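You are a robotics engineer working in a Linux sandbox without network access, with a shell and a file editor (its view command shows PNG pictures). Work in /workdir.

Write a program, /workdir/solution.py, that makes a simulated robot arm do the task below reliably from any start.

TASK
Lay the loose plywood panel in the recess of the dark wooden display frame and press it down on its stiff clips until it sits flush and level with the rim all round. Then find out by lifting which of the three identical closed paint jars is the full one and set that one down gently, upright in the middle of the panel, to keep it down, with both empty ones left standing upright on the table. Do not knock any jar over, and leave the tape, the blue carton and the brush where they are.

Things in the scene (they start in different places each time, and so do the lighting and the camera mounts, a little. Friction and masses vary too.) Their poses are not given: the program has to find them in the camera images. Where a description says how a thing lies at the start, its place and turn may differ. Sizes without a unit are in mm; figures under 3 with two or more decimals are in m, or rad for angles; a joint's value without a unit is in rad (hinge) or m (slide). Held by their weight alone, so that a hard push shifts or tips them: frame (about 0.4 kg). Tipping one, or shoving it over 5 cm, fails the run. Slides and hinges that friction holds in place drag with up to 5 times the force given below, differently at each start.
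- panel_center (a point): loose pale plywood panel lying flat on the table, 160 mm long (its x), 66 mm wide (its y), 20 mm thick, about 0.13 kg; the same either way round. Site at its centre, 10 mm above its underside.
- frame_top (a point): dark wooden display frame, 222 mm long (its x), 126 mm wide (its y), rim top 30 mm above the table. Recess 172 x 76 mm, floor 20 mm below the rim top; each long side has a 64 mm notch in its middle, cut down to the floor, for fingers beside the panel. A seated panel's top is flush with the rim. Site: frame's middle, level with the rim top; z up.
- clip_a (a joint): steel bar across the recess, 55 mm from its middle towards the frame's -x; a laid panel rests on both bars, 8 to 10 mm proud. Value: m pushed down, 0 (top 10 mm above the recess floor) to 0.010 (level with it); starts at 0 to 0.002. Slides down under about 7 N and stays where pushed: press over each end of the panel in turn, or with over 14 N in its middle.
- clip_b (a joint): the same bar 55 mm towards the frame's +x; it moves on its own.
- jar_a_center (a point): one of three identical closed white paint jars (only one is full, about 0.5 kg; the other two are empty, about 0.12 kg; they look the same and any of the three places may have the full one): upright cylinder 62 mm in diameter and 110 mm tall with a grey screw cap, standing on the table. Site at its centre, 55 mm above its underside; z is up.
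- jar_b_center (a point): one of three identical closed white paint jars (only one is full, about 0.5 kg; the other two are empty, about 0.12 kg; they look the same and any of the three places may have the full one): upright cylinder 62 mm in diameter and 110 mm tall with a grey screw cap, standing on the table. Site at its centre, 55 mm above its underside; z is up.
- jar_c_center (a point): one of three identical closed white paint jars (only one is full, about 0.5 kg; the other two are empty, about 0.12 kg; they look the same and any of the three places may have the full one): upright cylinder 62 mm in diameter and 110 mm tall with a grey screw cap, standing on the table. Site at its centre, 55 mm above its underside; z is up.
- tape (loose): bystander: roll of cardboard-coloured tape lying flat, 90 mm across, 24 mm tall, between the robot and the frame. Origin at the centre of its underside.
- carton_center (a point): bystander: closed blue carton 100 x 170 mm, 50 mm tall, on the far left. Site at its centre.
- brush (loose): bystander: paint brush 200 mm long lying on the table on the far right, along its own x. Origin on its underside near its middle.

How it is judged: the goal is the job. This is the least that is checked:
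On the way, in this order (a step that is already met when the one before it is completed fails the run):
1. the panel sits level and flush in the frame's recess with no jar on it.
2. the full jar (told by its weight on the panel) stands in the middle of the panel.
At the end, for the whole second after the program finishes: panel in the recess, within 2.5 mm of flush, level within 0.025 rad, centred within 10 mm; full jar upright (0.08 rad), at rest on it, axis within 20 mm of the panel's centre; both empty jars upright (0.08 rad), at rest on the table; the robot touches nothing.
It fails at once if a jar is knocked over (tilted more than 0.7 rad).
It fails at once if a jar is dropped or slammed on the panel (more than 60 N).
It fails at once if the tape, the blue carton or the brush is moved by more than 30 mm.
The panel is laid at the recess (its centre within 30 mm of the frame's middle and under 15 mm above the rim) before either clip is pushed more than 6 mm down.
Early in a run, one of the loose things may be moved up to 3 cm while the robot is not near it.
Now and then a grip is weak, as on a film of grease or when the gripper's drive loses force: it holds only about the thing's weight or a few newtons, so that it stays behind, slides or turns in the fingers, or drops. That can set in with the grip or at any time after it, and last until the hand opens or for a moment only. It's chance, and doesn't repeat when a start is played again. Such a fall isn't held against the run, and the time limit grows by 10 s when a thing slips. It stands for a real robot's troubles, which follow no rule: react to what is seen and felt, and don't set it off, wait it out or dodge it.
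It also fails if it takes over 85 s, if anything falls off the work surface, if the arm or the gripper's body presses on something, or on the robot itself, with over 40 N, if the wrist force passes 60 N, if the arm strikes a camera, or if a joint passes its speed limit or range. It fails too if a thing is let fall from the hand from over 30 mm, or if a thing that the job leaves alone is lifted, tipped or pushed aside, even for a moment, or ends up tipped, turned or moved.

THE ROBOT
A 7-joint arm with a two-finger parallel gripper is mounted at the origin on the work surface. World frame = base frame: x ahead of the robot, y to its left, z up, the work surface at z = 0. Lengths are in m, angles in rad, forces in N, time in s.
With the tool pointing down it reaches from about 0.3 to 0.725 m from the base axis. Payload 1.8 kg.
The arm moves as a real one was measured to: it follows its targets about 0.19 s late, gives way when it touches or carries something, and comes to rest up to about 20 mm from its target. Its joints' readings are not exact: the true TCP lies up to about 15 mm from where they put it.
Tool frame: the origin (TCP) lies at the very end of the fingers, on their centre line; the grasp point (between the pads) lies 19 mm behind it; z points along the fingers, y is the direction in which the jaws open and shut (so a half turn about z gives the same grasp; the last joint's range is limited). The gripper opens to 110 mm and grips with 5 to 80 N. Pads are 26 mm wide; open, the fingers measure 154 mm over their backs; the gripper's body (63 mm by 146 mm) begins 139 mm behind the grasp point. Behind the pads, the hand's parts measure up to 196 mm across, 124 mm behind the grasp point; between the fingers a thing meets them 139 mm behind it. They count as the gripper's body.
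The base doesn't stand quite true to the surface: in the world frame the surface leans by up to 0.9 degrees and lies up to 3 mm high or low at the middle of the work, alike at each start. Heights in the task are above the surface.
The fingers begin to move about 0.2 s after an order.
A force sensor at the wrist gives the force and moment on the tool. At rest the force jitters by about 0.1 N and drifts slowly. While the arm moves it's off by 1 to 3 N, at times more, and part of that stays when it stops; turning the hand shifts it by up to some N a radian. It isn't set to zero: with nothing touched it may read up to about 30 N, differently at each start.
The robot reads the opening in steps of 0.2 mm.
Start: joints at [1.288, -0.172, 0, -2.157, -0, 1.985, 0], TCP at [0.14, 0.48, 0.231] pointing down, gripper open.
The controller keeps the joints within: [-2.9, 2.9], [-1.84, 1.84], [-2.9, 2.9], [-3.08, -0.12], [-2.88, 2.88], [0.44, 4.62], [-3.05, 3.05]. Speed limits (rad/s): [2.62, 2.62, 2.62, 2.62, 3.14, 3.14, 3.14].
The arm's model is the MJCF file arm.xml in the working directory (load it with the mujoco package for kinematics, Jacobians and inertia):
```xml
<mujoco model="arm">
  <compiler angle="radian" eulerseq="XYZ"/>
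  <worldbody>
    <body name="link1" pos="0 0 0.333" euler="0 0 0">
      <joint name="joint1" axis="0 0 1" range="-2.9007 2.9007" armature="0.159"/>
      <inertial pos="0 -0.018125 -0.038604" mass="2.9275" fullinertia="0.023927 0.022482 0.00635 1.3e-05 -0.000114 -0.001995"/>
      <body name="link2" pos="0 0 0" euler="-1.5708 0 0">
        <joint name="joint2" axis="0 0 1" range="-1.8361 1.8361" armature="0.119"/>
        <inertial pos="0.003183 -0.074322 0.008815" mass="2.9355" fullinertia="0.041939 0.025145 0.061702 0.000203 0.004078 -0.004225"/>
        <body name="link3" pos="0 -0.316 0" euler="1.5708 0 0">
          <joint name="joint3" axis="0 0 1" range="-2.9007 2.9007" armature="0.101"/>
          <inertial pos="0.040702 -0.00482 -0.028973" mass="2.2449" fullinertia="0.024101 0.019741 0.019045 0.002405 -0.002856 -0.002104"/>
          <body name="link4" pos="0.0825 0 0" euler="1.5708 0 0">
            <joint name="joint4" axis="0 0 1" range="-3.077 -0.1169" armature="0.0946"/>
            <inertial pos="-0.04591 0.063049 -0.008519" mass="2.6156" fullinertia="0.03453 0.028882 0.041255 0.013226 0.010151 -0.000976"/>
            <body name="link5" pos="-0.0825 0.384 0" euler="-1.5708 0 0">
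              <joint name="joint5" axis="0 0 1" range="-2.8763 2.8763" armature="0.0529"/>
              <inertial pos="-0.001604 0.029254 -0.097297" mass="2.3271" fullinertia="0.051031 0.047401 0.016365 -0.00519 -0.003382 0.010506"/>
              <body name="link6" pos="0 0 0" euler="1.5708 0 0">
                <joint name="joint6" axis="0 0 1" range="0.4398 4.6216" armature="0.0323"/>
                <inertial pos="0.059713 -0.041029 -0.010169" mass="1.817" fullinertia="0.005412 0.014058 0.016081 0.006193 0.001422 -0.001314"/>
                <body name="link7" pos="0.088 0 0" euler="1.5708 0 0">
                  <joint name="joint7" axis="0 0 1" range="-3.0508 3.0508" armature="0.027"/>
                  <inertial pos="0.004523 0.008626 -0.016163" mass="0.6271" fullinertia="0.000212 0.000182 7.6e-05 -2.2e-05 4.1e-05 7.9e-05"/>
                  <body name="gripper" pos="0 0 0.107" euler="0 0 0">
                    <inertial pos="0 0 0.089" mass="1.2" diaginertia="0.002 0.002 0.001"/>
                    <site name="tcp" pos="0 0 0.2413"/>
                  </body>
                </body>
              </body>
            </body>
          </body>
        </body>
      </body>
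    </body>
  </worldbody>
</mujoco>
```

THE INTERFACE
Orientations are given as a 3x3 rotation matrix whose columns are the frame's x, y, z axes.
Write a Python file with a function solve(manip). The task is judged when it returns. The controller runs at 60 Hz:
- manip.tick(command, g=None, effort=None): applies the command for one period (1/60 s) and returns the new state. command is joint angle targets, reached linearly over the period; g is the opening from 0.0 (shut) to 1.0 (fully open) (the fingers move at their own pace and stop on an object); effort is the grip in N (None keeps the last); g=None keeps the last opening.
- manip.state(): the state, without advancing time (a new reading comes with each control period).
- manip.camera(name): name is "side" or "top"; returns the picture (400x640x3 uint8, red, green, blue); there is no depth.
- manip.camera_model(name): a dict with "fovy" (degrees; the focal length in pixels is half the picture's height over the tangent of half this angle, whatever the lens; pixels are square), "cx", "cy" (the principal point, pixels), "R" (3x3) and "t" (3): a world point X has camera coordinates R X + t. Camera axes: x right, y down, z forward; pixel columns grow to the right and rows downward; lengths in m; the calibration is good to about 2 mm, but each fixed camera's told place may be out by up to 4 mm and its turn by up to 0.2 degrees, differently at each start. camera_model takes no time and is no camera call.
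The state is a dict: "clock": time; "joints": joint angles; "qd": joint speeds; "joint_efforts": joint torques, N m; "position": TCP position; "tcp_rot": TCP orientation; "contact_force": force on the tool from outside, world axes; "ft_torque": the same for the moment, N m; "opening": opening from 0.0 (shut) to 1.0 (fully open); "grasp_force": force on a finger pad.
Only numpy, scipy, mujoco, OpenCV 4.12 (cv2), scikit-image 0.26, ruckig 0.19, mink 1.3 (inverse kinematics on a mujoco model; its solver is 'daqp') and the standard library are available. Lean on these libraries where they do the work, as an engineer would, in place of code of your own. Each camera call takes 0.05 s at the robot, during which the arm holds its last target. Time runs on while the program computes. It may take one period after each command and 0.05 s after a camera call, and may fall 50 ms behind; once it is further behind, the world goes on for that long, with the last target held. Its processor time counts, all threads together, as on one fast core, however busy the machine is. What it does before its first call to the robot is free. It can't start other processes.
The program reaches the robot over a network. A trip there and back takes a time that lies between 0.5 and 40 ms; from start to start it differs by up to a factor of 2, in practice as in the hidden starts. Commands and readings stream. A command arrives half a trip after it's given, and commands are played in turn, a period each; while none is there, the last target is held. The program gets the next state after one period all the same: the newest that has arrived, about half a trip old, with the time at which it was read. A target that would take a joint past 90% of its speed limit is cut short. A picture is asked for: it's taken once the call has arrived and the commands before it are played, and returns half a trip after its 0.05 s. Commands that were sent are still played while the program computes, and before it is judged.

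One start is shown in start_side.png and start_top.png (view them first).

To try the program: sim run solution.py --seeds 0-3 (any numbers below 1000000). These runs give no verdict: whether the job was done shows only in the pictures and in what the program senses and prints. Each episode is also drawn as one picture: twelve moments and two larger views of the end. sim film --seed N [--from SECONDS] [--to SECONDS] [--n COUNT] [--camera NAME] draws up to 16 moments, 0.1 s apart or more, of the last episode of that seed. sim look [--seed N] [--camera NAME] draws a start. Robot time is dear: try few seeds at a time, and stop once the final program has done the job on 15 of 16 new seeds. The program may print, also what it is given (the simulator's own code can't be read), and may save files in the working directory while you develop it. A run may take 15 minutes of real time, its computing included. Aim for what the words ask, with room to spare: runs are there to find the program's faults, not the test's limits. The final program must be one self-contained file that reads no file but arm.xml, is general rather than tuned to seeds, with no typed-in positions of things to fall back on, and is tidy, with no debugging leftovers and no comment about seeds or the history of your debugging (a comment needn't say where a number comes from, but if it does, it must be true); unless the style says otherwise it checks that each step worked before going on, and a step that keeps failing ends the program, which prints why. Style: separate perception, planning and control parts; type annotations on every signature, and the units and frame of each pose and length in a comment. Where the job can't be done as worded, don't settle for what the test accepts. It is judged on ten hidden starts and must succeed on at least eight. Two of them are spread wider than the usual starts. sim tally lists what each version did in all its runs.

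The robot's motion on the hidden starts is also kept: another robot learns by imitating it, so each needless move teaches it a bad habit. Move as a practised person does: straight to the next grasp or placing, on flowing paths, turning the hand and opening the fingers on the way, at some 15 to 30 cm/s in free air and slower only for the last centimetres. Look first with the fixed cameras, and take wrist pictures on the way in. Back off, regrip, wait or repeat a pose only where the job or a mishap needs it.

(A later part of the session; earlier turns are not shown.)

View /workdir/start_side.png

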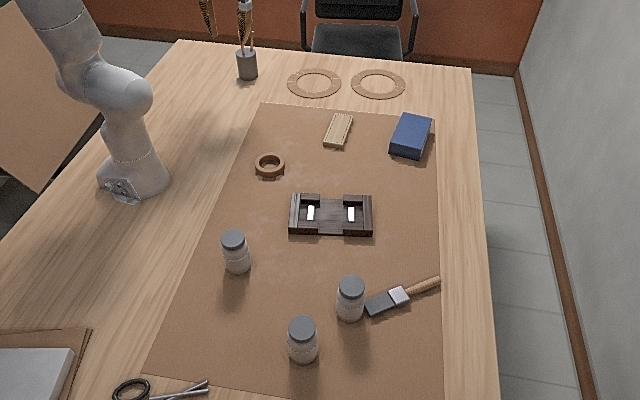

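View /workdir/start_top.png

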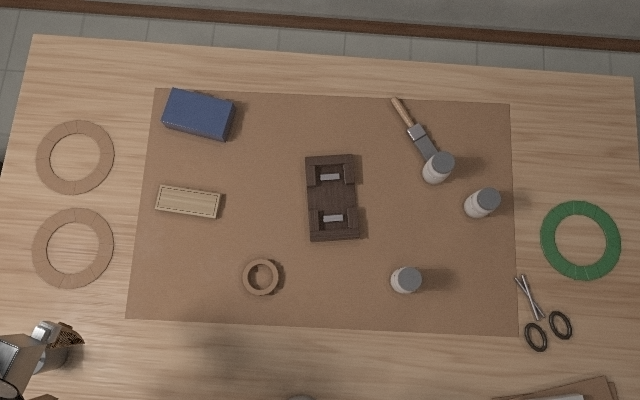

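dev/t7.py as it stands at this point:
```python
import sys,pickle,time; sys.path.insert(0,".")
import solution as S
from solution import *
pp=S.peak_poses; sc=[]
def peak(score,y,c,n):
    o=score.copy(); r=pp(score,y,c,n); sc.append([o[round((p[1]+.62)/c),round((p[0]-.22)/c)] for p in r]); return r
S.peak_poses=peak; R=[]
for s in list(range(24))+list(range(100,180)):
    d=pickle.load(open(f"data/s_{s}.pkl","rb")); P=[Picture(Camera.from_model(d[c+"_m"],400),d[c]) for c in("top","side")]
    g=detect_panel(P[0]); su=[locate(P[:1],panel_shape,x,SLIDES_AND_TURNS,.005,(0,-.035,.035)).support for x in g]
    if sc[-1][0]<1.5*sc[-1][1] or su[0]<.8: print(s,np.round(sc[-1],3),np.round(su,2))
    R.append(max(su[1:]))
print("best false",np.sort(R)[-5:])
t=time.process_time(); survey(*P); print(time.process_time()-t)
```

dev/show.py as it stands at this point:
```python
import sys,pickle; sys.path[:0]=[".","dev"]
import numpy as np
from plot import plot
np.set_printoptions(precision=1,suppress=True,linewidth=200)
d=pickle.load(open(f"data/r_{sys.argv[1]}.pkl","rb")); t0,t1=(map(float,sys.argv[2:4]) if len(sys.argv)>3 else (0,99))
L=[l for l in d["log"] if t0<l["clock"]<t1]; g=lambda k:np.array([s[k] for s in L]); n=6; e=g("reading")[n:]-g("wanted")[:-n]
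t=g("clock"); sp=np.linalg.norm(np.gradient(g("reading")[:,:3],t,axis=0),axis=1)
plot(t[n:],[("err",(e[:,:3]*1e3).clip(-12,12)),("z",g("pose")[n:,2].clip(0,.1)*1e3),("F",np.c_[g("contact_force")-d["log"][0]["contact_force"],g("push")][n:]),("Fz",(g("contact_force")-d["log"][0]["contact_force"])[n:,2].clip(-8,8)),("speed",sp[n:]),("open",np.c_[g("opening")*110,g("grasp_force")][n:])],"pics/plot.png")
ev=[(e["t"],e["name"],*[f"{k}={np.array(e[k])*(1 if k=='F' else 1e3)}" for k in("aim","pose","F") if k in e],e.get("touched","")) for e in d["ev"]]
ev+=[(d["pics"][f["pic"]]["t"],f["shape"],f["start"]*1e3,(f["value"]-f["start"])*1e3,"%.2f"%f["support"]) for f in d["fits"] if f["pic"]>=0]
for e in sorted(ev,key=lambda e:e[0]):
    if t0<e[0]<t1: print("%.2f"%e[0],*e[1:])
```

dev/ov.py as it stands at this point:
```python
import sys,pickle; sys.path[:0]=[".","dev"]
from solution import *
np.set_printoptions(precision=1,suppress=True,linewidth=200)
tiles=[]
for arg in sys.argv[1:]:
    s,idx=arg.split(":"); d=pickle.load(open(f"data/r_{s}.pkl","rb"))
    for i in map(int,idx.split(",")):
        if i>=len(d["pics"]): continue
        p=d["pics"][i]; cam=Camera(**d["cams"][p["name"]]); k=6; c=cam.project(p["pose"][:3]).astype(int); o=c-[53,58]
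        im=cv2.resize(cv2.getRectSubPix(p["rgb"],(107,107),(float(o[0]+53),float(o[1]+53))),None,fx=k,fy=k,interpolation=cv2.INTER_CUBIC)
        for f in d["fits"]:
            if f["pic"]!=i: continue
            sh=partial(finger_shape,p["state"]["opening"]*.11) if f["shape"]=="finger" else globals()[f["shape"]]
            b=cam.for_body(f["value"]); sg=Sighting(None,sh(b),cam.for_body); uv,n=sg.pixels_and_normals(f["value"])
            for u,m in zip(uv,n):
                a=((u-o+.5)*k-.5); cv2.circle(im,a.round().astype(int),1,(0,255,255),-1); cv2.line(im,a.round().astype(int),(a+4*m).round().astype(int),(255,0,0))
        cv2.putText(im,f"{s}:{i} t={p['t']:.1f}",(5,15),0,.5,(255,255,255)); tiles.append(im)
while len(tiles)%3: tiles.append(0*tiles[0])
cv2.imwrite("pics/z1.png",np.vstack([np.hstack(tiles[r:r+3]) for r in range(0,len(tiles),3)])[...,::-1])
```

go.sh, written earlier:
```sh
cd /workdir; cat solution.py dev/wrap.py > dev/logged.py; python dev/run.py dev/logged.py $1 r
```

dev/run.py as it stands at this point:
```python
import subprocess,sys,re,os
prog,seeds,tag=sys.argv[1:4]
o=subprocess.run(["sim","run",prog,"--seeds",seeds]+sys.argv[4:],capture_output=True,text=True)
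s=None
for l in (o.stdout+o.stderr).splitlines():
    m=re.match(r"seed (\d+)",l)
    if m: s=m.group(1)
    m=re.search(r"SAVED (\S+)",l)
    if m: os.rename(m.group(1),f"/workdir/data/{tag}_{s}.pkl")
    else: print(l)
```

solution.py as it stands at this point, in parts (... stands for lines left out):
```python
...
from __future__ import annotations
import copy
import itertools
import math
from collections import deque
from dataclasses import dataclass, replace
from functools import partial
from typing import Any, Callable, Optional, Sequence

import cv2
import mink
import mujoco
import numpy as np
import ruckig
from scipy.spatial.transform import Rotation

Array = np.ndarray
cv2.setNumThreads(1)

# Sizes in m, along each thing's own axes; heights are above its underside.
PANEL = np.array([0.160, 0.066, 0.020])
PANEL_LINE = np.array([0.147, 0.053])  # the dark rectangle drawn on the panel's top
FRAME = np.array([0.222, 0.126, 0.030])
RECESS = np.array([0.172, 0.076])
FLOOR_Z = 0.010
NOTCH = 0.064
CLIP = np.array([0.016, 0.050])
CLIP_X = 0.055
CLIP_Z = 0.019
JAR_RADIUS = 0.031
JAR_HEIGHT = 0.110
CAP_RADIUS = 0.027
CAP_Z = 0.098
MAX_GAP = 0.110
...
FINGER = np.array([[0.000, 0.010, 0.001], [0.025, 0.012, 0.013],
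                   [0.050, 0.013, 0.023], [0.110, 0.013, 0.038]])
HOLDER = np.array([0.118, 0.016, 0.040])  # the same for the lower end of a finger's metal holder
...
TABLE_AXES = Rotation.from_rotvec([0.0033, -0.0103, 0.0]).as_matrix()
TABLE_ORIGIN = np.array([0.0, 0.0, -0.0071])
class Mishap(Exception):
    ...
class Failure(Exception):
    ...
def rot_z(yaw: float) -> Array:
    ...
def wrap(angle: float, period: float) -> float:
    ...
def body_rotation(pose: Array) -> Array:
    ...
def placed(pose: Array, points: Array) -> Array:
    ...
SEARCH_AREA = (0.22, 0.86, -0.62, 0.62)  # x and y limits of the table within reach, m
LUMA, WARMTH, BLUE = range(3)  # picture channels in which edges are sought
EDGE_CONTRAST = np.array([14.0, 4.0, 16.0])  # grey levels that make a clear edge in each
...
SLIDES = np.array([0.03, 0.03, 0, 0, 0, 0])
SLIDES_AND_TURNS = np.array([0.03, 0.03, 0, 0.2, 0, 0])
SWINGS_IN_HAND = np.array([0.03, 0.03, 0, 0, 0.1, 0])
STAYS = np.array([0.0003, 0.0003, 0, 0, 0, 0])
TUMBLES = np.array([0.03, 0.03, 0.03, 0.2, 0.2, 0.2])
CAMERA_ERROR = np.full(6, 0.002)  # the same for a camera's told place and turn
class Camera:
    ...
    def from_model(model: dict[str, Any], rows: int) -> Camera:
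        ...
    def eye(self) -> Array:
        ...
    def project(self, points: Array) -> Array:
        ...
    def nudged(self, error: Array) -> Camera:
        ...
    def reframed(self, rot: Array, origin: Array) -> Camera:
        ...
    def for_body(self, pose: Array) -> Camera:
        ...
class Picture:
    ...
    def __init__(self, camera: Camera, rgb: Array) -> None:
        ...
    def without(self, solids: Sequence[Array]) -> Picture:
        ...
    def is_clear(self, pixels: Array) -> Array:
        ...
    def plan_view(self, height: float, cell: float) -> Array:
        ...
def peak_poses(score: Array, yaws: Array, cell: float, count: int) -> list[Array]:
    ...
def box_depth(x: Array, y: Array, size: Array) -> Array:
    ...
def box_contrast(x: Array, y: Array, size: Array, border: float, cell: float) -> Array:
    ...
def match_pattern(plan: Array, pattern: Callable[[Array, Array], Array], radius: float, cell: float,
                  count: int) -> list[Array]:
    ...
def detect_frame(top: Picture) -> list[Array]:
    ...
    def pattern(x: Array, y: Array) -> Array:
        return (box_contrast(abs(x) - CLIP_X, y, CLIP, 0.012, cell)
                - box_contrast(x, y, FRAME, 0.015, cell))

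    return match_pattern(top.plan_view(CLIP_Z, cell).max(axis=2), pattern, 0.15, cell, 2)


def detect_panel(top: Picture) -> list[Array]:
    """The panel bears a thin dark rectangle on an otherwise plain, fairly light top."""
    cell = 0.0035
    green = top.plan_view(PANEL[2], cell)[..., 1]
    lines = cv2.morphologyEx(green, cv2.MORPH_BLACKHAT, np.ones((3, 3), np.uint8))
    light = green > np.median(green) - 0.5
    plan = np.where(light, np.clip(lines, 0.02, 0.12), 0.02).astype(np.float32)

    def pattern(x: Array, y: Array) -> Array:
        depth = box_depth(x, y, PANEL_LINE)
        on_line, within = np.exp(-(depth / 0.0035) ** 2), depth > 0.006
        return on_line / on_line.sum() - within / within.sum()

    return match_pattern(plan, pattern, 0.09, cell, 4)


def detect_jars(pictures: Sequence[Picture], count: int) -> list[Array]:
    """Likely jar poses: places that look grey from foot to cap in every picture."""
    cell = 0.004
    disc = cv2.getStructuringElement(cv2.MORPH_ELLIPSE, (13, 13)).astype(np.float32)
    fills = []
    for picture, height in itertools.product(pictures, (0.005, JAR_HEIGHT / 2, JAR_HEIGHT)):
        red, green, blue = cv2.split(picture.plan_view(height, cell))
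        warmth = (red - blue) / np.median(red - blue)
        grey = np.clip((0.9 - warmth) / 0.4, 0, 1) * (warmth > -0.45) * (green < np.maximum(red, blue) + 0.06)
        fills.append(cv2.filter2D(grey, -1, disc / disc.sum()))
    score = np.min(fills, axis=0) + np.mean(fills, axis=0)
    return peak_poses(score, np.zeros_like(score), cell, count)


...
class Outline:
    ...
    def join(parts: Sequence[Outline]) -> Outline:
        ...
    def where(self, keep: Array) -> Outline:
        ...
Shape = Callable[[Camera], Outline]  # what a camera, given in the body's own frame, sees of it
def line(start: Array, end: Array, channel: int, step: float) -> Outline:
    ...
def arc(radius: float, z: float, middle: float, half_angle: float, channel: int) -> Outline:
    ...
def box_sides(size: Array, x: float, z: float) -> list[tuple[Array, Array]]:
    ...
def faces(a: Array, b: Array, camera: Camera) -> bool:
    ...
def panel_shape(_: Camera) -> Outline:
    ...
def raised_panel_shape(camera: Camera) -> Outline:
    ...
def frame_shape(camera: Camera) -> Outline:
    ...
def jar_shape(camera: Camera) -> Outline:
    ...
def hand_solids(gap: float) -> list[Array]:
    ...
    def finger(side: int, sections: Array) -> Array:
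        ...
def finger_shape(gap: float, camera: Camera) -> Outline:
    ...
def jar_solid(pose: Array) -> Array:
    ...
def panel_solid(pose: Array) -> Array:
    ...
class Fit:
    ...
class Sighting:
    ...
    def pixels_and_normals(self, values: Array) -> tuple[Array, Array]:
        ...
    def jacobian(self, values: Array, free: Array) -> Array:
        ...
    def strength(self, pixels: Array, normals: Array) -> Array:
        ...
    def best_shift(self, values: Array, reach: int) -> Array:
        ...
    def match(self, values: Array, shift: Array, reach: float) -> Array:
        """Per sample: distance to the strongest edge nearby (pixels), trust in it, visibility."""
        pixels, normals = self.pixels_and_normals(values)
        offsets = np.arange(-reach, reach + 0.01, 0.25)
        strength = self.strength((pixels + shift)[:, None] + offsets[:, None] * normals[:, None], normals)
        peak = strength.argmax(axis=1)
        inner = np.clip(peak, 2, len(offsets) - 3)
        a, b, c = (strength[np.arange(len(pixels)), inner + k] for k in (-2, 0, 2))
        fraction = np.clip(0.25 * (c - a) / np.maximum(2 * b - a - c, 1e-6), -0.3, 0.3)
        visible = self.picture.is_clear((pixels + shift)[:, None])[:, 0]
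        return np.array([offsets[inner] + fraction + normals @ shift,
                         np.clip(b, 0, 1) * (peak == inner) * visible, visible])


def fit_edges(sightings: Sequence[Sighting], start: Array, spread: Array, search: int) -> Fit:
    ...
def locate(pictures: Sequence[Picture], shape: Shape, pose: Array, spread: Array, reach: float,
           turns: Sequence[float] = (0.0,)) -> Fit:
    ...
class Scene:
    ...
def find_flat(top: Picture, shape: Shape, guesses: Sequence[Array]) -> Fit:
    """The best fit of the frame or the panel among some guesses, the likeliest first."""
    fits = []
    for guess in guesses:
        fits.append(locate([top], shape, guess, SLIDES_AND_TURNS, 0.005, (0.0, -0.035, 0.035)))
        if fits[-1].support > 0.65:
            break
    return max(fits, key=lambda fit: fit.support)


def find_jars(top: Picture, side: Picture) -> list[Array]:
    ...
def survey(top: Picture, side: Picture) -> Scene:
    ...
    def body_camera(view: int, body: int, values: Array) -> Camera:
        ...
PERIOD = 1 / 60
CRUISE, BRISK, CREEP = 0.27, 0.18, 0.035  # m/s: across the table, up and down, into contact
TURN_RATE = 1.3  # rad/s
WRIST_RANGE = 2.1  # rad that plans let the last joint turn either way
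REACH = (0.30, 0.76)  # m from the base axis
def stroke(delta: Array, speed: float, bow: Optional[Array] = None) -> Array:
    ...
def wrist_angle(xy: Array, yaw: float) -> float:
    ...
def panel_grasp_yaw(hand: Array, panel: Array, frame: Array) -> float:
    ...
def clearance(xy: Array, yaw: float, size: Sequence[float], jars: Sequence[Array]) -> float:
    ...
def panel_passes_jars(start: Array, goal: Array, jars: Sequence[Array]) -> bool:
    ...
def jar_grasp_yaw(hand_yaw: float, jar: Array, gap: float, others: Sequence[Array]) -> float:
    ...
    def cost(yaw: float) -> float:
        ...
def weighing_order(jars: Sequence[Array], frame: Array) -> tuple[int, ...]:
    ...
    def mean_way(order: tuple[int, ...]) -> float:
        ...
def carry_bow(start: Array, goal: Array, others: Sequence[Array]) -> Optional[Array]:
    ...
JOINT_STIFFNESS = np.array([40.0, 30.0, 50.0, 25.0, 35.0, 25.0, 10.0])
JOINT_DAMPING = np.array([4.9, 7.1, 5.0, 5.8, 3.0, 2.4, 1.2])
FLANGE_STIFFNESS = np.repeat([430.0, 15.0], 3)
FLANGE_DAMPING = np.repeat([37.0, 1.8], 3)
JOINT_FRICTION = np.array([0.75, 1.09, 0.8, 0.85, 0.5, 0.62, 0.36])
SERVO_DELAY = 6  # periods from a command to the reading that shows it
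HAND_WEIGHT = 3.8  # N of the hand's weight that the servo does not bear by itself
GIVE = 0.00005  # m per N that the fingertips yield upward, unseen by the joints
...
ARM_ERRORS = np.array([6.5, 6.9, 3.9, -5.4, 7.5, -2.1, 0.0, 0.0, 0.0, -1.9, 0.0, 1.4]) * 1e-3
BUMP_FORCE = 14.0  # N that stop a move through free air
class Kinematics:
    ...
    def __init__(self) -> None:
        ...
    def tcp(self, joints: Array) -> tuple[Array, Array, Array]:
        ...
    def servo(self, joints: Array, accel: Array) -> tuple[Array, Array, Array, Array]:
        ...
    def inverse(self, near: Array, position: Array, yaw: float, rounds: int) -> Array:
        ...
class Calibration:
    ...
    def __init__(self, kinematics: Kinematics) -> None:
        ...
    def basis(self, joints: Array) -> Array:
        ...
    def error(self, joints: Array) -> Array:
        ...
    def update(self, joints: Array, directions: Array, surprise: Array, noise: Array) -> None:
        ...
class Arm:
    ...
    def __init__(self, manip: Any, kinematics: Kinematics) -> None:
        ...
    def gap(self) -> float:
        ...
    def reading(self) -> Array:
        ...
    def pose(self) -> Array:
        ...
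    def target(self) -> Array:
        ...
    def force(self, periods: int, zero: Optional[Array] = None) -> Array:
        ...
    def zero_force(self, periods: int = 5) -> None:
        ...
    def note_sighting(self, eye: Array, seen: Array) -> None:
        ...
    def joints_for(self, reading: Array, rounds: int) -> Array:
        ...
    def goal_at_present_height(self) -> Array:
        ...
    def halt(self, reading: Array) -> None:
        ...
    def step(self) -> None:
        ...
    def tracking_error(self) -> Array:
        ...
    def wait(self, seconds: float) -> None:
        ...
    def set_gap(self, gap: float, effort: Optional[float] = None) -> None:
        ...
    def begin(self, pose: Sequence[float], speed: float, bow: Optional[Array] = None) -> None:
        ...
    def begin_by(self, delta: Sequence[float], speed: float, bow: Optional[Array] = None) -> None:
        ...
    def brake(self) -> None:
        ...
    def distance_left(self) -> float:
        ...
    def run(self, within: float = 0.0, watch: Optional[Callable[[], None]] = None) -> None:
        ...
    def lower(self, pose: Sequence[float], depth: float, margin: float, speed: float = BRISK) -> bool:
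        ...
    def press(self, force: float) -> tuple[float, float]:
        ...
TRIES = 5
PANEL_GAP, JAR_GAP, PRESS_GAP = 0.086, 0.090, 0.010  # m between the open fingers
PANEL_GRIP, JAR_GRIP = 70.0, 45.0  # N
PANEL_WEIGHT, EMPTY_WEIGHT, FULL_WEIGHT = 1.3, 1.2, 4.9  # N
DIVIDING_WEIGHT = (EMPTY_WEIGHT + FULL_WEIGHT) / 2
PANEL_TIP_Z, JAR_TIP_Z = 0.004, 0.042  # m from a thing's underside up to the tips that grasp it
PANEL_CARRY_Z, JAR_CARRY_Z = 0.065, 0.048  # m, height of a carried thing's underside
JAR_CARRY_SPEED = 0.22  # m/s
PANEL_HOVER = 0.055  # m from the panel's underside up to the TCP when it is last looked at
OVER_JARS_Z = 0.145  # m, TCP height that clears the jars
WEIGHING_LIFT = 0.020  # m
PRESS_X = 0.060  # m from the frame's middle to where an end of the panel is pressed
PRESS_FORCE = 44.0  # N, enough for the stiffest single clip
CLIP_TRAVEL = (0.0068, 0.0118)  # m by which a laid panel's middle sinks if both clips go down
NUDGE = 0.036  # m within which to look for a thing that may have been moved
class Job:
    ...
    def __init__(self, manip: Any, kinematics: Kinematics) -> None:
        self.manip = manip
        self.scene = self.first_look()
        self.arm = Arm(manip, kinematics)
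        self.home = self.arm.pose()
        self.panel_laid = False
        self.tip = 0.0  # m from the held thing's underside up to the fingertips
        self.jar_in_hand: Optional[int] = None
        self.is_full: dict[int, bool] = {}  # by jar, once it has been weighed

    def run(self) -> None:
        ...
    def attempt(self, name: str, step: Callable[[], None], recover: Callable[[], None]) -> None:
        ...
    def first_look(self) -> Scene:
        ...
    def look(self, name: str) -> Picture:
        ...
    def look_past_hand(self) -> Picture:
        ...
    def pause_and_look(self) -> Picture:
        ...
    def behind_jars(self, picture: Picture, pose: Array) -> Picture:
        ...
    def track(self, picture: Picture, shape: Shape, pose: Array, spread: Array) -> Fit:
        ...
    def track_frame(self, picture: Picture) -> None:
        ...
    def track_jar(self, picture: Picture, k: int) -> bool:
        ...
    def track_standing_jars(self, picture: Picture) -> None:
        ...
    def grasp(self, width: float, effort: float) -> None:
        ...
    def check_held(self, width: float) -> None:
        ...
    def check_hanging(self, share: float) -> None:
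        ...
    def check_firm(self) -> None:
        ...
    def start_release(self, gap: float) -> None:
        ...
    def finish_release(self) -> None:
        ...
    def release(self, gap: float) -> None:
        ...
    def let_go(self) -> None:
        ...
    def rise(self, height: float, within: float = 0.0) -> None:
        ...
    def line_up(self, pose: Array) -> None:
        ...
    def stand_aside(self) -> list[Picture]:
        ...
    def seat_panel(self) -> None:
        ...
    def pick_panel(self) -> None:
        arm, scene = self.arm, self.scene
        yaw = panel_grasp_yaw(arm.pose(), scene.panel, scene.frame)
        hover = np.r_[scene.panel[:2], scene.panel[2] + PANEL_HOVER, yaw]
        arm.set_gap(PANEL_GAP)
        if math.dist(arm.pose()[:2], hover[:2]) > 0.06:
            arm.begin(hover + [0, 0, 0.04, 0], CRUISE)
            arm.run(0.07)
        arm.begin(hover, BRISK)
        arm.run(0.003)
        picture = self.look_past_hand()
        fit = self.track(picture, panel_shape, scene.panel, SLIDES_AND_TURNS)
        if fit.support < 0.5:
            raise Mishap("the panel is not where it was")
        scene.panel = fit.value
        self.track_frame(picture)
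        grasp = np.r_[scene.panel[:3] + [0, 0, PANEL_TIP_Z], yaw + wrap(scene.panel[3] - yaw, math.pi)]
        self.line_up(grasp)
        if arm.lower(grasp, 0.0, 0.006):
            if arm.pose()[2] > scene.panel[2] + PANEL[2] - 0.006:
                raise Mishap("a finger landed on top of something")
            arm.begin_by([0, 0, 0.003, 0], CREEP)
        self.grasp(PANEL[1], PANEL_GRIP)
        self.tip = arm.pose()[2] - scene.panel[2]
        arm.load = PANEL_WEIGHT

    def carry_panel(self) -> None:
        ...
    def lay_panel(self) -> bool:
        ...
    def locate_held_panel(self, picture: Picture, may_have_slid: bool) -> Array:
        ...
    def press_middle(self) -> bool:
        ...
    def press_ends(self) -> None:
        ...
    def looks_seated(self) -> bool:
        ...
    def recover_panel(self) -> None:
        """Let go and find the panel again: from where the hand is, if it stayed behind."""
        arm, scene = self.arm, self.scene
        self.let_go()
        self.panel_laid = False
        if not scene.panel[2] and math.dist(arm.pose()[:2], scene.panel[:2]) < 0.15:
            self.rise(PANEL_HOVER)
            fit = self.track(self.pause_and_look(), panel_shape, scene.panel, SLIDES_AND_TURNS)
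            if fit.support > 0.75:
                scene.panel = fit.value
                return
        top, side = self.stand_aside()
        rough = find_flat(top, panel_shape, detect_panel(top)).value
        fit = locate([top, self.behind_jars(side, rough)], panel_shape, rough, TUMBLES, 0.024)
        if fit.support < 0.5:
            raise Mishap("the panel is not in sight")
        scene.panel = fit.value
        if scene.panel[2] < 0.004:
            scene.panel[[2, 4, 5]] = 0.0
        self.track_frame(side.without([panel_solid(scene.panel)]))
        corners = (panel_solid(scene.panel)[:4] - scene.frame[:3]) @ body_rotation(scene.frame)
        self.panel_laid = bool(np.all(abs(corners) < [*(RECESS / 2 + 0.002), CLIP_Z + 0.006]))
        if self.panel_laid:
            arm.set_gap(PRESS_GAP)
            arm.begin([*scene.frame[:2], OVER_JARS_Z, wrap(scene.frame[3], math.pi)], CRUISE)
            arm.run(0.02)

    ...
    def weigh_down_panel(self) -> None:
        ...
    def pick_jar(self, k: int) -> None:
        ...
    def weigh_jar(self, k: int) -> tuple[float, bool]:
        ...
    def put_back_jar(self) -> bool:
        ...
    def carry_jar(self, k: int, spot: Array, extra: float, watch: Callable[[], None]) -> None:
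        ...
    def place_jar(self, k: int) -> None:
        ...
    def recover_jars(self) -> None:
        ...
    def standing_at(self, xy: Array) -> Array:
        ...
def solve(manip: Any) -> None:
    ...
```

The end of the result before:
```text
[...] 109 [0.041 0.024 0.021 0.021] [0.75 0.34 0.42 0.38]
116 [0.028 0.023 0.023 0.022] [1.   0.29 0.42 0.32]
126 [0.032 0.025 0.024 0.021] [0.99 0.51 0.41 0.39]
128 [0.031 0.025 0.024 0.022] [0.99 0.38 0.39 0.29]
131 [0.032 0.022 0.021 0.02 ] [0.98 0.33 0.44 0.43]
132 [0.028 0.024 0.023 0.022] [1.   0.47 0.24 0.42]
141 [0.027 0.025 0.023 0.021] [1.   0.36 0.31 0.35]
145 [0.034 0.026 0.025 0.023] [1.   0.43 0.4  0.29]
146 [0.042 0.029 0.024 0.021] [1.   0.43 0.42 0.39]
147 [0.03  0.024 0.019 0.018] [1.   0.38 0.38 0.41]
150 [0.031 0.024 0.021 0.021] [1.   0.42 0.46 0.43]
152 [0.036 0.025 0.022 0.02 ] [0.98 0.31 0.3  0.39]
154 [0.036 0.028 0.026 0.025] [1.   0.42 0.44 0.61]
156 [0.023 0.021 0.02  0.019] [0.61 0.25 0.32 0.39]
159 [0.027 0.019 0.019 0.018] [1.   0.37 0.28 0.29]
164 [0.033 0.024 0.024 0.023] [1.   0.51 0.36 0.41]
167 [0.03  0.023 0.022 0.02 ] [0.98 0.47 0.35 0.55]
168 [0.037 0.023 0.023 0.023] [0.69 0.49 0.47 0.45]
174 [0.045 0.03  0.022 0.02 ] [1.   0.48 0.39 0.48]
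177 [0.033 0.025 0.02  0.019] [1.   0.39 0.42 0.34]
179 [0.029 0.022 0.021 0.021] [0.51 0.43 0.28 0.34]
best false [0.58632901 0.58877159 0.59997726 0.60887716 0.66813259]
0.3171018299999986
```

```bash
cd /workdir; python - <<'E'
s=open("solution.py").read()
def rep(a,b):
    global s
    assert s.count(a)==1,(s.count(a),a); s=s.replace(a,b)
def cut(a,b,new):
    global s
    i=s.index(a); j=s.index(b,i); s=s[:i]+new+s[j:]
cut("def detect_panel","def detect_jars",'''def detect_panel(top: Picture) -> list[Array]:
    """The panel may be coloured like the mat, but always shows a light margin between a thin
    dark line and its darker surroundings."""
    cell = 0.0035
    green = top.plan_view(PANEL[2], cell)[..., 1]
    detail = np.tanh((green - cv2.GaussianBlur(green, (0, 0), 1.5)) / 0.05)

    def pattern(x: Array, y: Array) -> Array:
        drawn = np.exp(-(box_depth(x, y, PANEL_LINE) / 0.003) ** 2)
        look = np.clip(box_depth(x, y, PANEL) / cell + 0.5, 0, 1) - drawn
        return look - cv2.GaussianBlur(look, (0, 0), 1.5)

    return match_pattern(detail, pattern, 0.10, cell, 4)


''')
rep('''distance to the strongest edge nearby''','''distance to the nearest clear edge''')
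rep('''        peak = strength.argmax(axis=1)
''','''        is_peak = strength >= maximum_filter1d(strength, 5, axis=1)
        peak = np.where(is_peak, np.tanh(strength) - 0.15 * abs(offsets), -9).argmax(axis=1)
''')
rep("from scipy.spatial","from scipy.ndimage import maximum_filter1d\nfrom scipy.spatial")
open("solution.py","w").write(s)
E
python dev/t5.py; python dev/t7.py
```

```text
12 0.68 1.00  3.8| 0.94 0.98  0.6| 0.94 1.00  0.2| 0.92 0.97  0.8| 0.86 1.00  0.7|
108 1.00 0.98  1.3| 1.00 0.65  1.1| 0.92 0.91  1.3| 0.86 0.89  1.0| 0.88 0.82  1.0|
127 0.92 1.00  1.2| 1.00 0.93  2.6| 0.90 0.99  0.5| 0.90 0.95  0.7| 0.93 0.93  1.1|
135 0.88 0.83  2.7| 1.00 1.00  0.8| 0.94 0.95  0.7| 0.97 0.92  0.7| 0.97 0.83  0.4|
167 0.83 0.95  0.7| 0.98 0.95  5.2| 0.94 1.00  0.5| 0.83 1.00  0.6| 0.91 0.86  0.8|
[ 0.463 -0.098 -0.341  0.322  0.186  0.424  0.091  0.029  0.539  0.418  0.019  0.   ]
[0.667 0.165 0.342 0.623 0.454 0.712 0.267 0.296 0.718 0.592 0.152 0.   ]
4 [53.543 44.897 40.329 39.487] [0.98 0.54 0.78 0.51]
5 [63.772 45.052 43.319 39.5  ] [0.83 0.24 0.59 0.52]
12 [69.276 51.858 44.325 39.009] [0.93 0.39 0.48 0.6 ]
13 [90.006 60.996 45.551 41.348] [1.   0.28 0.47 0.62]
16 [62.301 44.347 34.221 34.077] [0.92 0.53 0.31 0.49]
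22 [70.062 47.709 46.048 44.016] [1.   0.37 0.43 0.32]
103 [60.44  42.456 40.823 38.608] [0.99 0.23 0.52 0.22]
105 [56.742 52.91  52.295 49.071] [1.   0.46 0.58 0.36]
108 [70.024 47.227 45.442 44.362] [1.   0.62 0.33 0.35]
116 [62.633 43.463 37.076 35.315] [1.   0.35 0.22 0.43]
126 [63.394 46.382 43.205 38.47 ] [1.   0.53 0.62 0.33]
130 [76.657 60.039 58.723 54.689] [1.   0.58 0.71 0.58]
132 [59.297 47.925 41.578 39.73 ] [1.   0.29 0.42 0.58]
133 [59.653 57.871 52.205 42.577] [1.   0.74 0.49 0.35]
146 [89.824 60.292 47.935 43.945] [0.81 0.61 0.52 0.47]
154 [73.15  55.867 47.431 40.954] [1.  0.4 0.6 0.5]
156 [68.675 48.889 42.184 41.984] [0.97 0.4  0.23 0.29]
179 [70.946 47.565 41.248 38.712] [0.94 0.39 0.52 0.54]
best false [0.66607569 0.71399728 0.73646234 0.73716992 0.78484837]
0.2671498529999994
```

```bash
cd /workdir; python - <<'E'
s=open("solution.py").read()
def rep(a,b):
    global s
    assert s.count(a)==1,(s.count(a),a); s=s.replace(a,b)
rep('''        if fits[-1].support > 0.65:
            break
    return max(fits, key=lambda fit: fit.support)
''','''        if fits[-1].support > 0.85:
            break
    return fits[int(np.argmax([fit.support - 0.08 * rank for rank, fit in enumerate(fits)]))]
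''')
rep("        self.panel_laid = False\n        self.tip","        self.panel_laid = False\n        self.panel_gap = PANEL_GAP\n        self.tip")
rep("arm.set_gap(PANEL_GAP)","arm.set_gap(self.panel_gap)")
rep('''                raise Mishap("a finger landed''','''                self.panel_gap = min(self.panel_gap + 0.012, MAX_GAP)
                raise Mishap("a finger landed''')
open("solution.py","w").write(s)
E
sed -i 's/    else: print(l)/    elif "drawn, pic" not in l and "printed:" not in l: print(l.replace("peaks (forces smoothed over 0.04 s; joint_speed as a share of its limit)",""))/' dev/run.py
bash dev/go.sh 12,16,105,108,130,133,167,168
```

```text
seed 12: ran (27.4 s, 0.29 s of it while the program computed)
  : {'wrist_N': 44.4, 'joint_speed': 0.44}
    pressed in its middle, the panel sank 9.0 mm
    jar 2 pulls with 2.1 N
    jar 1 pulls with 1.0 N
    jar 3 pulls with 5.7 N
    done: the full jar stands 2 mm from the panel's middle
seed 16: ran (17.62 s, 0.28 s of it while the program computed)
  : {'wrist_N': 43.39, 'joint_speed': 0.27}
    pressed in its middle, the panel sank 8.9 mm
    jar 1 pulls with 6.0 N
    done: the full jar stands 1 mm from the panel's middle
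seed 105: ran (22.91 s, 0.29 s of it while the program computed)
  : {'wrist_N': 43.23, 'joint_speed': 0.34}
    pressed in its middle, the panel sank 10.0 mm
    jar 1 pulls with 1.0 N
    jar 3 pulls with 5.2 N
    done: the full jar stands 2 mm from the panel's middle
seed 108: ran (26.87 s, 0.28 s of it while the program computed)
  : {'wrist_N': 44.57, 'joint_speed': 0.37}
    pressed in its middle, the panel sank 8.6 mm
    jar 1 pulls with 1.6 N
    jar 2 pulls with 1.3 N
    jar 3 pulls with 4.7 N
    done: the full jar stands 1 mm from the panel's middle
seed 130: ran (27.32 s, 0.29 s of it while the program computed)
  : {'wrist_N': 44.4, 'joint_speed': 0.37}
    pressed in its middle, the panel sank 8.7 mm
    jar 2 pulls with 1.5 N
    jar 3 pulls with 2.0 N
    jar 1 pulls with 5.7 N
    done: the full jar stands 1 mm from the panel's middle
seed 133: ran (63.82 s, 1.32 s of it while the program computed)
  : {'wrist_N': 45.08, 'joint_speed': 0.36}
    the panel stopped above the clips
    the panel stopped above the clips
    trying to seat the panel: the panel does not go into the recess
    pressed in its middle, the panel sank 3.8 mm
    the panel is not seated for certain: pressing its ends
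    trying to seat the panel: the panel is not lying in the recess
    the panel stopped above the clips
    trying to seat the panel: the hand bumped into something
    the panel is not seated for certain: pressing its ends
    trying to seat the panel: the panel does not look level
    trying to seat the panel: the fingers shut to 0 mm, not 66 mm
    giving up: could not seat the panel in 5 tries
seed 167: ran (17.57 s, 0.28 s of it while the program computed)
  : {'wrist_N': 43.17, 'joint_speed': 0.39}
    pressed in its middle, the panel sank 10.2 mm
    jar 3 pulls with 5.4 N
    done: the full jar stands 2 mm from the panel's middle
seed 168: ran (20.14 s, 0.26 s of it while the program computed)
  : {'wrist_N': 43.77, 'joint_speed': 0.42}
    trying to seat the panel: a finger landed on top of something
    pressed in its middle, the panel sank 8.6 mm
    jar 2 pulls with 5.8 N
    done: the full jar stands 2 mm from the panel's middle
8 run
```

```bash
cd /workdir; python dev/show.py 168 0 6; python dev/ov.py 133:0,1,2,6,7 168:0; python dev/show.py 133 0 50 | cut -c1-150
```

View /workdir/pics/z1.png

```text
2.31 panel_shape [ 445.7  418.5    0.  -642.1    0.     0. ] [ -7.5 -11.9   0.   -1.2   0.    0. ] 0.73
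2.31 panel_shape [ 445.7  418.5    0.  -642.1    0.     0. ] [ -7.5 -11.9   0.   -1.2   0.    0. ] 0.73
2.31 frame_shape [462.6 110.5   0.  216.1   0.    0. ] [-0.1  1.7  0.   2.   0.   0. ] 0.94
3.17 lower aim=[ 438.3  406.6    4.  -643.3] pose=[ 438.2  407.    19.1 -644.3] F=[-3.6 -4.1 13.7] True
3.92 finger [ 439.   407.6   55.8 -644.3    0.     0. ] [-2.1 -3.9  0.   0.   0.   0. ] 0.69
3.92 panel_shape [ 438.3  406.6    0.  -643.3    0.     0. ] [  1.5   1.4   0.  -19.3   0.    0. ] 0.80
3.92 panel_shape [ 438.3  406.6    0.  -643.3    0.     0. ] [  1.5   1.4   0.  -19.3   0.    0. ] 0.80
4.15 panel_shape [ 439.8  408.     0.  -662.6    0.     0. ] [-1.   0.3  0.   3.8  0.   0. ] 0.82
4.15 panel_shape [ 439.8  408.     0.  -662.6    0.     0. ] [-1.   0.3  0.   3.8  0.   0. ] 0.82
4.15 frame_shape [462.6 112.2   0.  218.    0.    0. ] [ 0.2 -0.5  0.  -2.1  0.   0. ] 0.94
5.10 lower aim=[ 438.8  408.4    4.  -658.8] pose=[ 439.7  409.     6.3 -661.2] F=[0.9 0.1 0.4] False
2.33 panel_shape [ 492.7  454.1    0.  1247.1    0.     0. ] [-0.3 -1.7  0.  -1.8  0.   0. ] 0.88
2.33 frame_shape [538.   -4.5   0.   52.6   0.    0. ] [-0.2  1.   0.  -6.7  0.   0. ] 0.72
2.33 frame_shape [538.   -4.5   0.   52.6   0.    0. ] [-0.2  1.   0.  -6.7  0.   0. ] 0.72
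3.28 lower aim=[ 492.4  452.4    4.  1245.3] pose=[ 491.9  452.6    4.8 1245.8] F=[ 0.2 -0.3  0.5] False
6.37 finger [537.6  -2.2  48.1  47.7   0.    0. ] [ 0.4 -0.7  0.   0.   0.   0. ] 0.85
6.37 raised_panel_shape [537.9  -2.6  43.5  47.7   0.    0. ] [ 1.4  1.5  0.   0.  15.2  0. ] 0.95
6.37 frame_shape [537.8  -3.4   0.   45.9   0.    0. ] [6.7 0.5 0.  2.5 0.  0. ] 0.67
6.37 frame_shape [537.8  -3.4   0.   45.9   0.    0. ] [6.7 0.5 0.  2.5 0.  0. ] 0.67
6.97 lower aim=[543.   -4.4  23.5  48.4] pose=[544.5  -2.9  34.4  47.8] F=[-1.6 -0.6  5.3] True
7.38 finger [541.3  -3.2  42.1  46.9   0.    0. ] [ 0.3 -0.1  0.   0.   0.   0. ] 0.91
7.38 raised_panel_shape [541.4  -3.3  37.5  46.9   0.    0. ] [ 0.4  1.5  0.   0.  17.3  0. ] 0.94
7.38 frame_shape [544.5  -2.9   0.   48.4   0.    0. ] [-0.7  0.2  0.  -8.2  0.   0. ] 0.71
7.38 frame_shape [544.5  -2.9   0.   48.4   0.    0. ] [-0.7  0.2  0.  -8.2  0.   0. ] 0.71
7.93 lower aim=[543.1  -2.7  21.9  40.2] pose=[545.4  -3.5  33.6  42. ] F=[-1.8  0.3  5.1] True
8.78 lower aim=[543.4  -2.5   2.9  40.2] pose=[544.4  -3.5  33.1  41.8] F=[-2.5  0.8  5.5] True
12.86 panel_shape [577.   -0.5   0.    0.    0.    0. ] [-10.2  -0.7   0.   36.4   0.    0. ] 0.73
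12.86 panel_shape [500.  -4.   0.   0.   0.   0.] [10.1  0.6  0.  40.6  0.   0. ] 0.71
12.86 panel_shape [  381.    615.5     0.  -1570.8     0.      0. ] [  1.5  -4.8   0.  -10.9   0.    0. ] 0.58
12.86 panel_shape [  825.5  -420.5     0.  -1570.8     0.      0. ] [ 4.6 -2.8  0.  31.5  0.   0. ] 0.20
12.86 panel_shape [566.8  -1.2   0.   36.4   0.    0. ] [-19.4  -1.3  24.5  -0.8 -77.1   1.3] 1.00
12.86 frame_shape [543.8  -2.7   0.   40.2   0.    0. ] [ -0.    0.5   0.  -24.    0.    0. ] 0.76
12.86 frame_shape [543.8  -2.7   0.   40.2   0.    0. ] [ -0.    0.5   0.  -24.    0.    0. ] 0.76
15.97 panel_shape [547.3  -2.5  24.5  35.6 -77.1   1.3] [-0.   0.   0.   0.3  0.   0. ] 0.99
15.97 frame_shape [543.7  -2.2   0.   16.2   0.    0. ] [ 0.4  0.1  0.  11.3  0.   0. ] 0.56
15.97 frame_shape [543.7  -2.2   0.   16.2   0.    0. ] [18.1  0.3  0.  32.1  0.   0. ] 0.57
16.98 lower aim=[547.3  -2.5  28.5  35.9] pose=[547.3  -3.3  29.1  35.1] F=[-0.4  0.6  0.4] False
18.19 finger [543.8  -2.9  48.   26.5   0.    0. ] [-0.4  0.1  0.   0.   0.   0. ] 0.85
18.19 raised_panel_shape [543.7  -2.8  43.8  26.5   0.    0. ] [ -0.7   1.4   0.    0.  -74.4   0. ] 0.91
18.19 frame_shape [544.2  -2.1   0.   27.5   0.    0. ] [ 1.1 -0.9  0.  16.   0.   0. ] 0.74
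18.19 frame_shape [544.2  -2.1   0.   27.5   0.    0. ] [ 1.1 -0.9  0.  16.   0.   0. ] 0.74
18.92 lower aim=[546.   -4.5  23.2  43.6] pose=[546.8  -3.   28.9  43.3] F=[-2.9  0.4 12.4] True
20.18 press pose=[545.1  -3.2  25.1  43.2] F=[-1.8  1.4 36.9] 
22.02 lower aim=[485.4  -5.6  39.   43.6] pose=[486.3  -6.5  32.9  42. ] F=[-1.3  0.3  5.4] True
23.12 press pose=[485.3  -6.5  32.   42. ] F=[-1.5  1.3 42.1] 
24.40 lower aim=[605.3  -0.4  39.   43.6] pose=[604.6  -1.2  48.2  46.5] F=[-1.5  0.4  7.1] True
28.32 panel_shape [514.  -4.   0.   0.   0.   0.] [-2.9 -0.4  0.  42.1  0.   0. ] 0.67
28.32 panel_shape [  381.    615.5     0.  -1570.8     0.      0. ] [ 1.3 -3.5  0.  -4.8  0.   0. ] 0.56
28.32 panel_shape [  825.5  -420.5     0.  -1570.8     0.      0. ] [  5.5  -3.3   0.  -21.7   0.    0. ] 0.20
28.32 panel_shape [  251.5   377.5     0.  -1570.8     0.      0. ] [-7.9  2.   0.  16.   0.   0. ] 0.22
28.32 panel_shape [511.1  -4.4   0.   42.1   0.    0. ] [  28.8    0.7   19.3   -0.6 -129.6    0.9] 0.89
28.32 frame_shape [545.3  -3.    0.   43.6   0.    0. ] [ -1.    0.8   0.  -24.2   0.    0. ] 0.75
28.32 frame_shape [545.3  -3.    0.   43.6   0.    0. ] [17.   0.8  0.  -6.   0.   0. ] 0.64
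31.40 panel_shape [ 539.8   -3.7   19.3   41.4 -129.6    0.9] [-0.6 -0.4  0.   4.5  0.   0. ] 0.92
31.40 frame_shape [544.3  -2.2   0.   19.4   0.    0. ] [ 0.1  0.4  0.  -5.9  0.   0. ] 0.55
31.40 frame_shape [544.3  -2.2   0.   19.4   0.    0. ] [-27.1  -1.    0.   -7.2   0.    0. ] 0.66
32.42 lower aim=[539.2  -4.1  23.3  45.9] pose=[539.1  -4.5  24.   43.4] F=[-0.2  0.   0.9] False
33.65 finger [516.6  -4.2  47.5  12.5   0.    0. ] [-0.3  0.1  0.   0.   0.   0. ] 0.93
33.65 raised_panel_shape [516.6  -4.2  43.3  12.5   0.    0. ] [  3.1   7.9   0.    0.  106.5   0. ] 0.58
33.65 frame_shape [517.3  -3.3   0.   12.2   0.    0. ] [ 2.9 -1.1  0.  35.4  0.   0. ] 0.67
33.65 frame_shape [517.3  -3.3   0.   12.2   0.    0. ] [25.6  0.1  0.  30.   0.   0. ] 0.74
34.30 lower aim=[517.1 -12.2  23.2  47.6] pose=[518.3 -11.5  39.8  48.4] F=[-3.   1.8 14.4] True
38.42 panel_shape [535.   -7.5   0.    0.    0.    0. ] [-1.2  1.2  0.  24.7  0.   0. ] 0.93
38.42 panel_shape [533.8  -6.3   0.   24.7   0.    0. ] [-3.5 -0.4 13.6 -1.6 47.9  1.3] 0.76
38.42 frame_shape [520.2  -4.4   0.   47.6   0.    0. ] [6.9 0.2 0.  0.7 0.  0. ] 0.58
38.42 frame_shape [520.2  -4.4   0.   47.6   0.    0. ] [ 24.1   1.6   0.  -35.3   0.    0. ] 0.74
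41.52 panel_shape [530.3  -6.7  13.6  23.1  47.9   1.3] [-3.7  0.1  0.  -8.   0.   0. ] 0.69
41.52 panel_shape [530.3  -6.7  13.6  23.1  47.9   1.3] [-3.7  0.1  0.  -8.   0.   0. ] 0.69
41.52 frame_shape [544.3  -2.8   0.   12.3   0.    0. ] [ 0.2  0.5  0.  -1.3  0.   0. ] 0.63
41.52 frame_shape [544.3  -2.8   0.   12.3   0.    0. ] [ 0.2  0.5  0.  -1.3  0.   0. ] 0.63
42.48 lower aim=[526.6  -6.6  17.6  15.1] pose=[526.4  -7.5  18.8  13.8] F=[0.2 0.6 1.5] False
43.71 finger [544.4  -1.2  48.5  11.6   0.    0. ] [-0.1  0.3  0.   0.   0.   0. ] 0.89
43.71 raised_panel_shape [544.3  -1.2  43.8  11.6   0.    0. ] [  0.7  18.9   0.    0.  -36.2   0. ] 0.51
43.71 frame_shape [544.5  -2.3   0.   11.    0.    0. ] [-5.4 -0.6  0.  27.2  0.   0. ] 0.66
43.71 frame_shape [544.5  -2.3   0.   11.    0.    0. ] [-5.4 -0.6  0.  27.2  0.   0. ] 0.66
45.02 lower aim=[538.5 -21.9  23.5  38.2] pose=[539.1 -22.3  18.6  37.8] F=[-0.7 -0.5  1.8] False
46.83 lower aim=[479.2  -5.2  39.   38.2] pose=[479.1  -4.5  37.3  38.6] F=[-0.5  0.8  3.9] True
47.98 press pose=[478.   -4.4  33.1  38.9] F=[-2.1 -0.  43.1] 
49.39 lower aim=[599.1  -0.6  39.   38.2] pose=[599.8  -0.7  42.7  39.4] F=[-0.5 -0.3  4.3] True
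```

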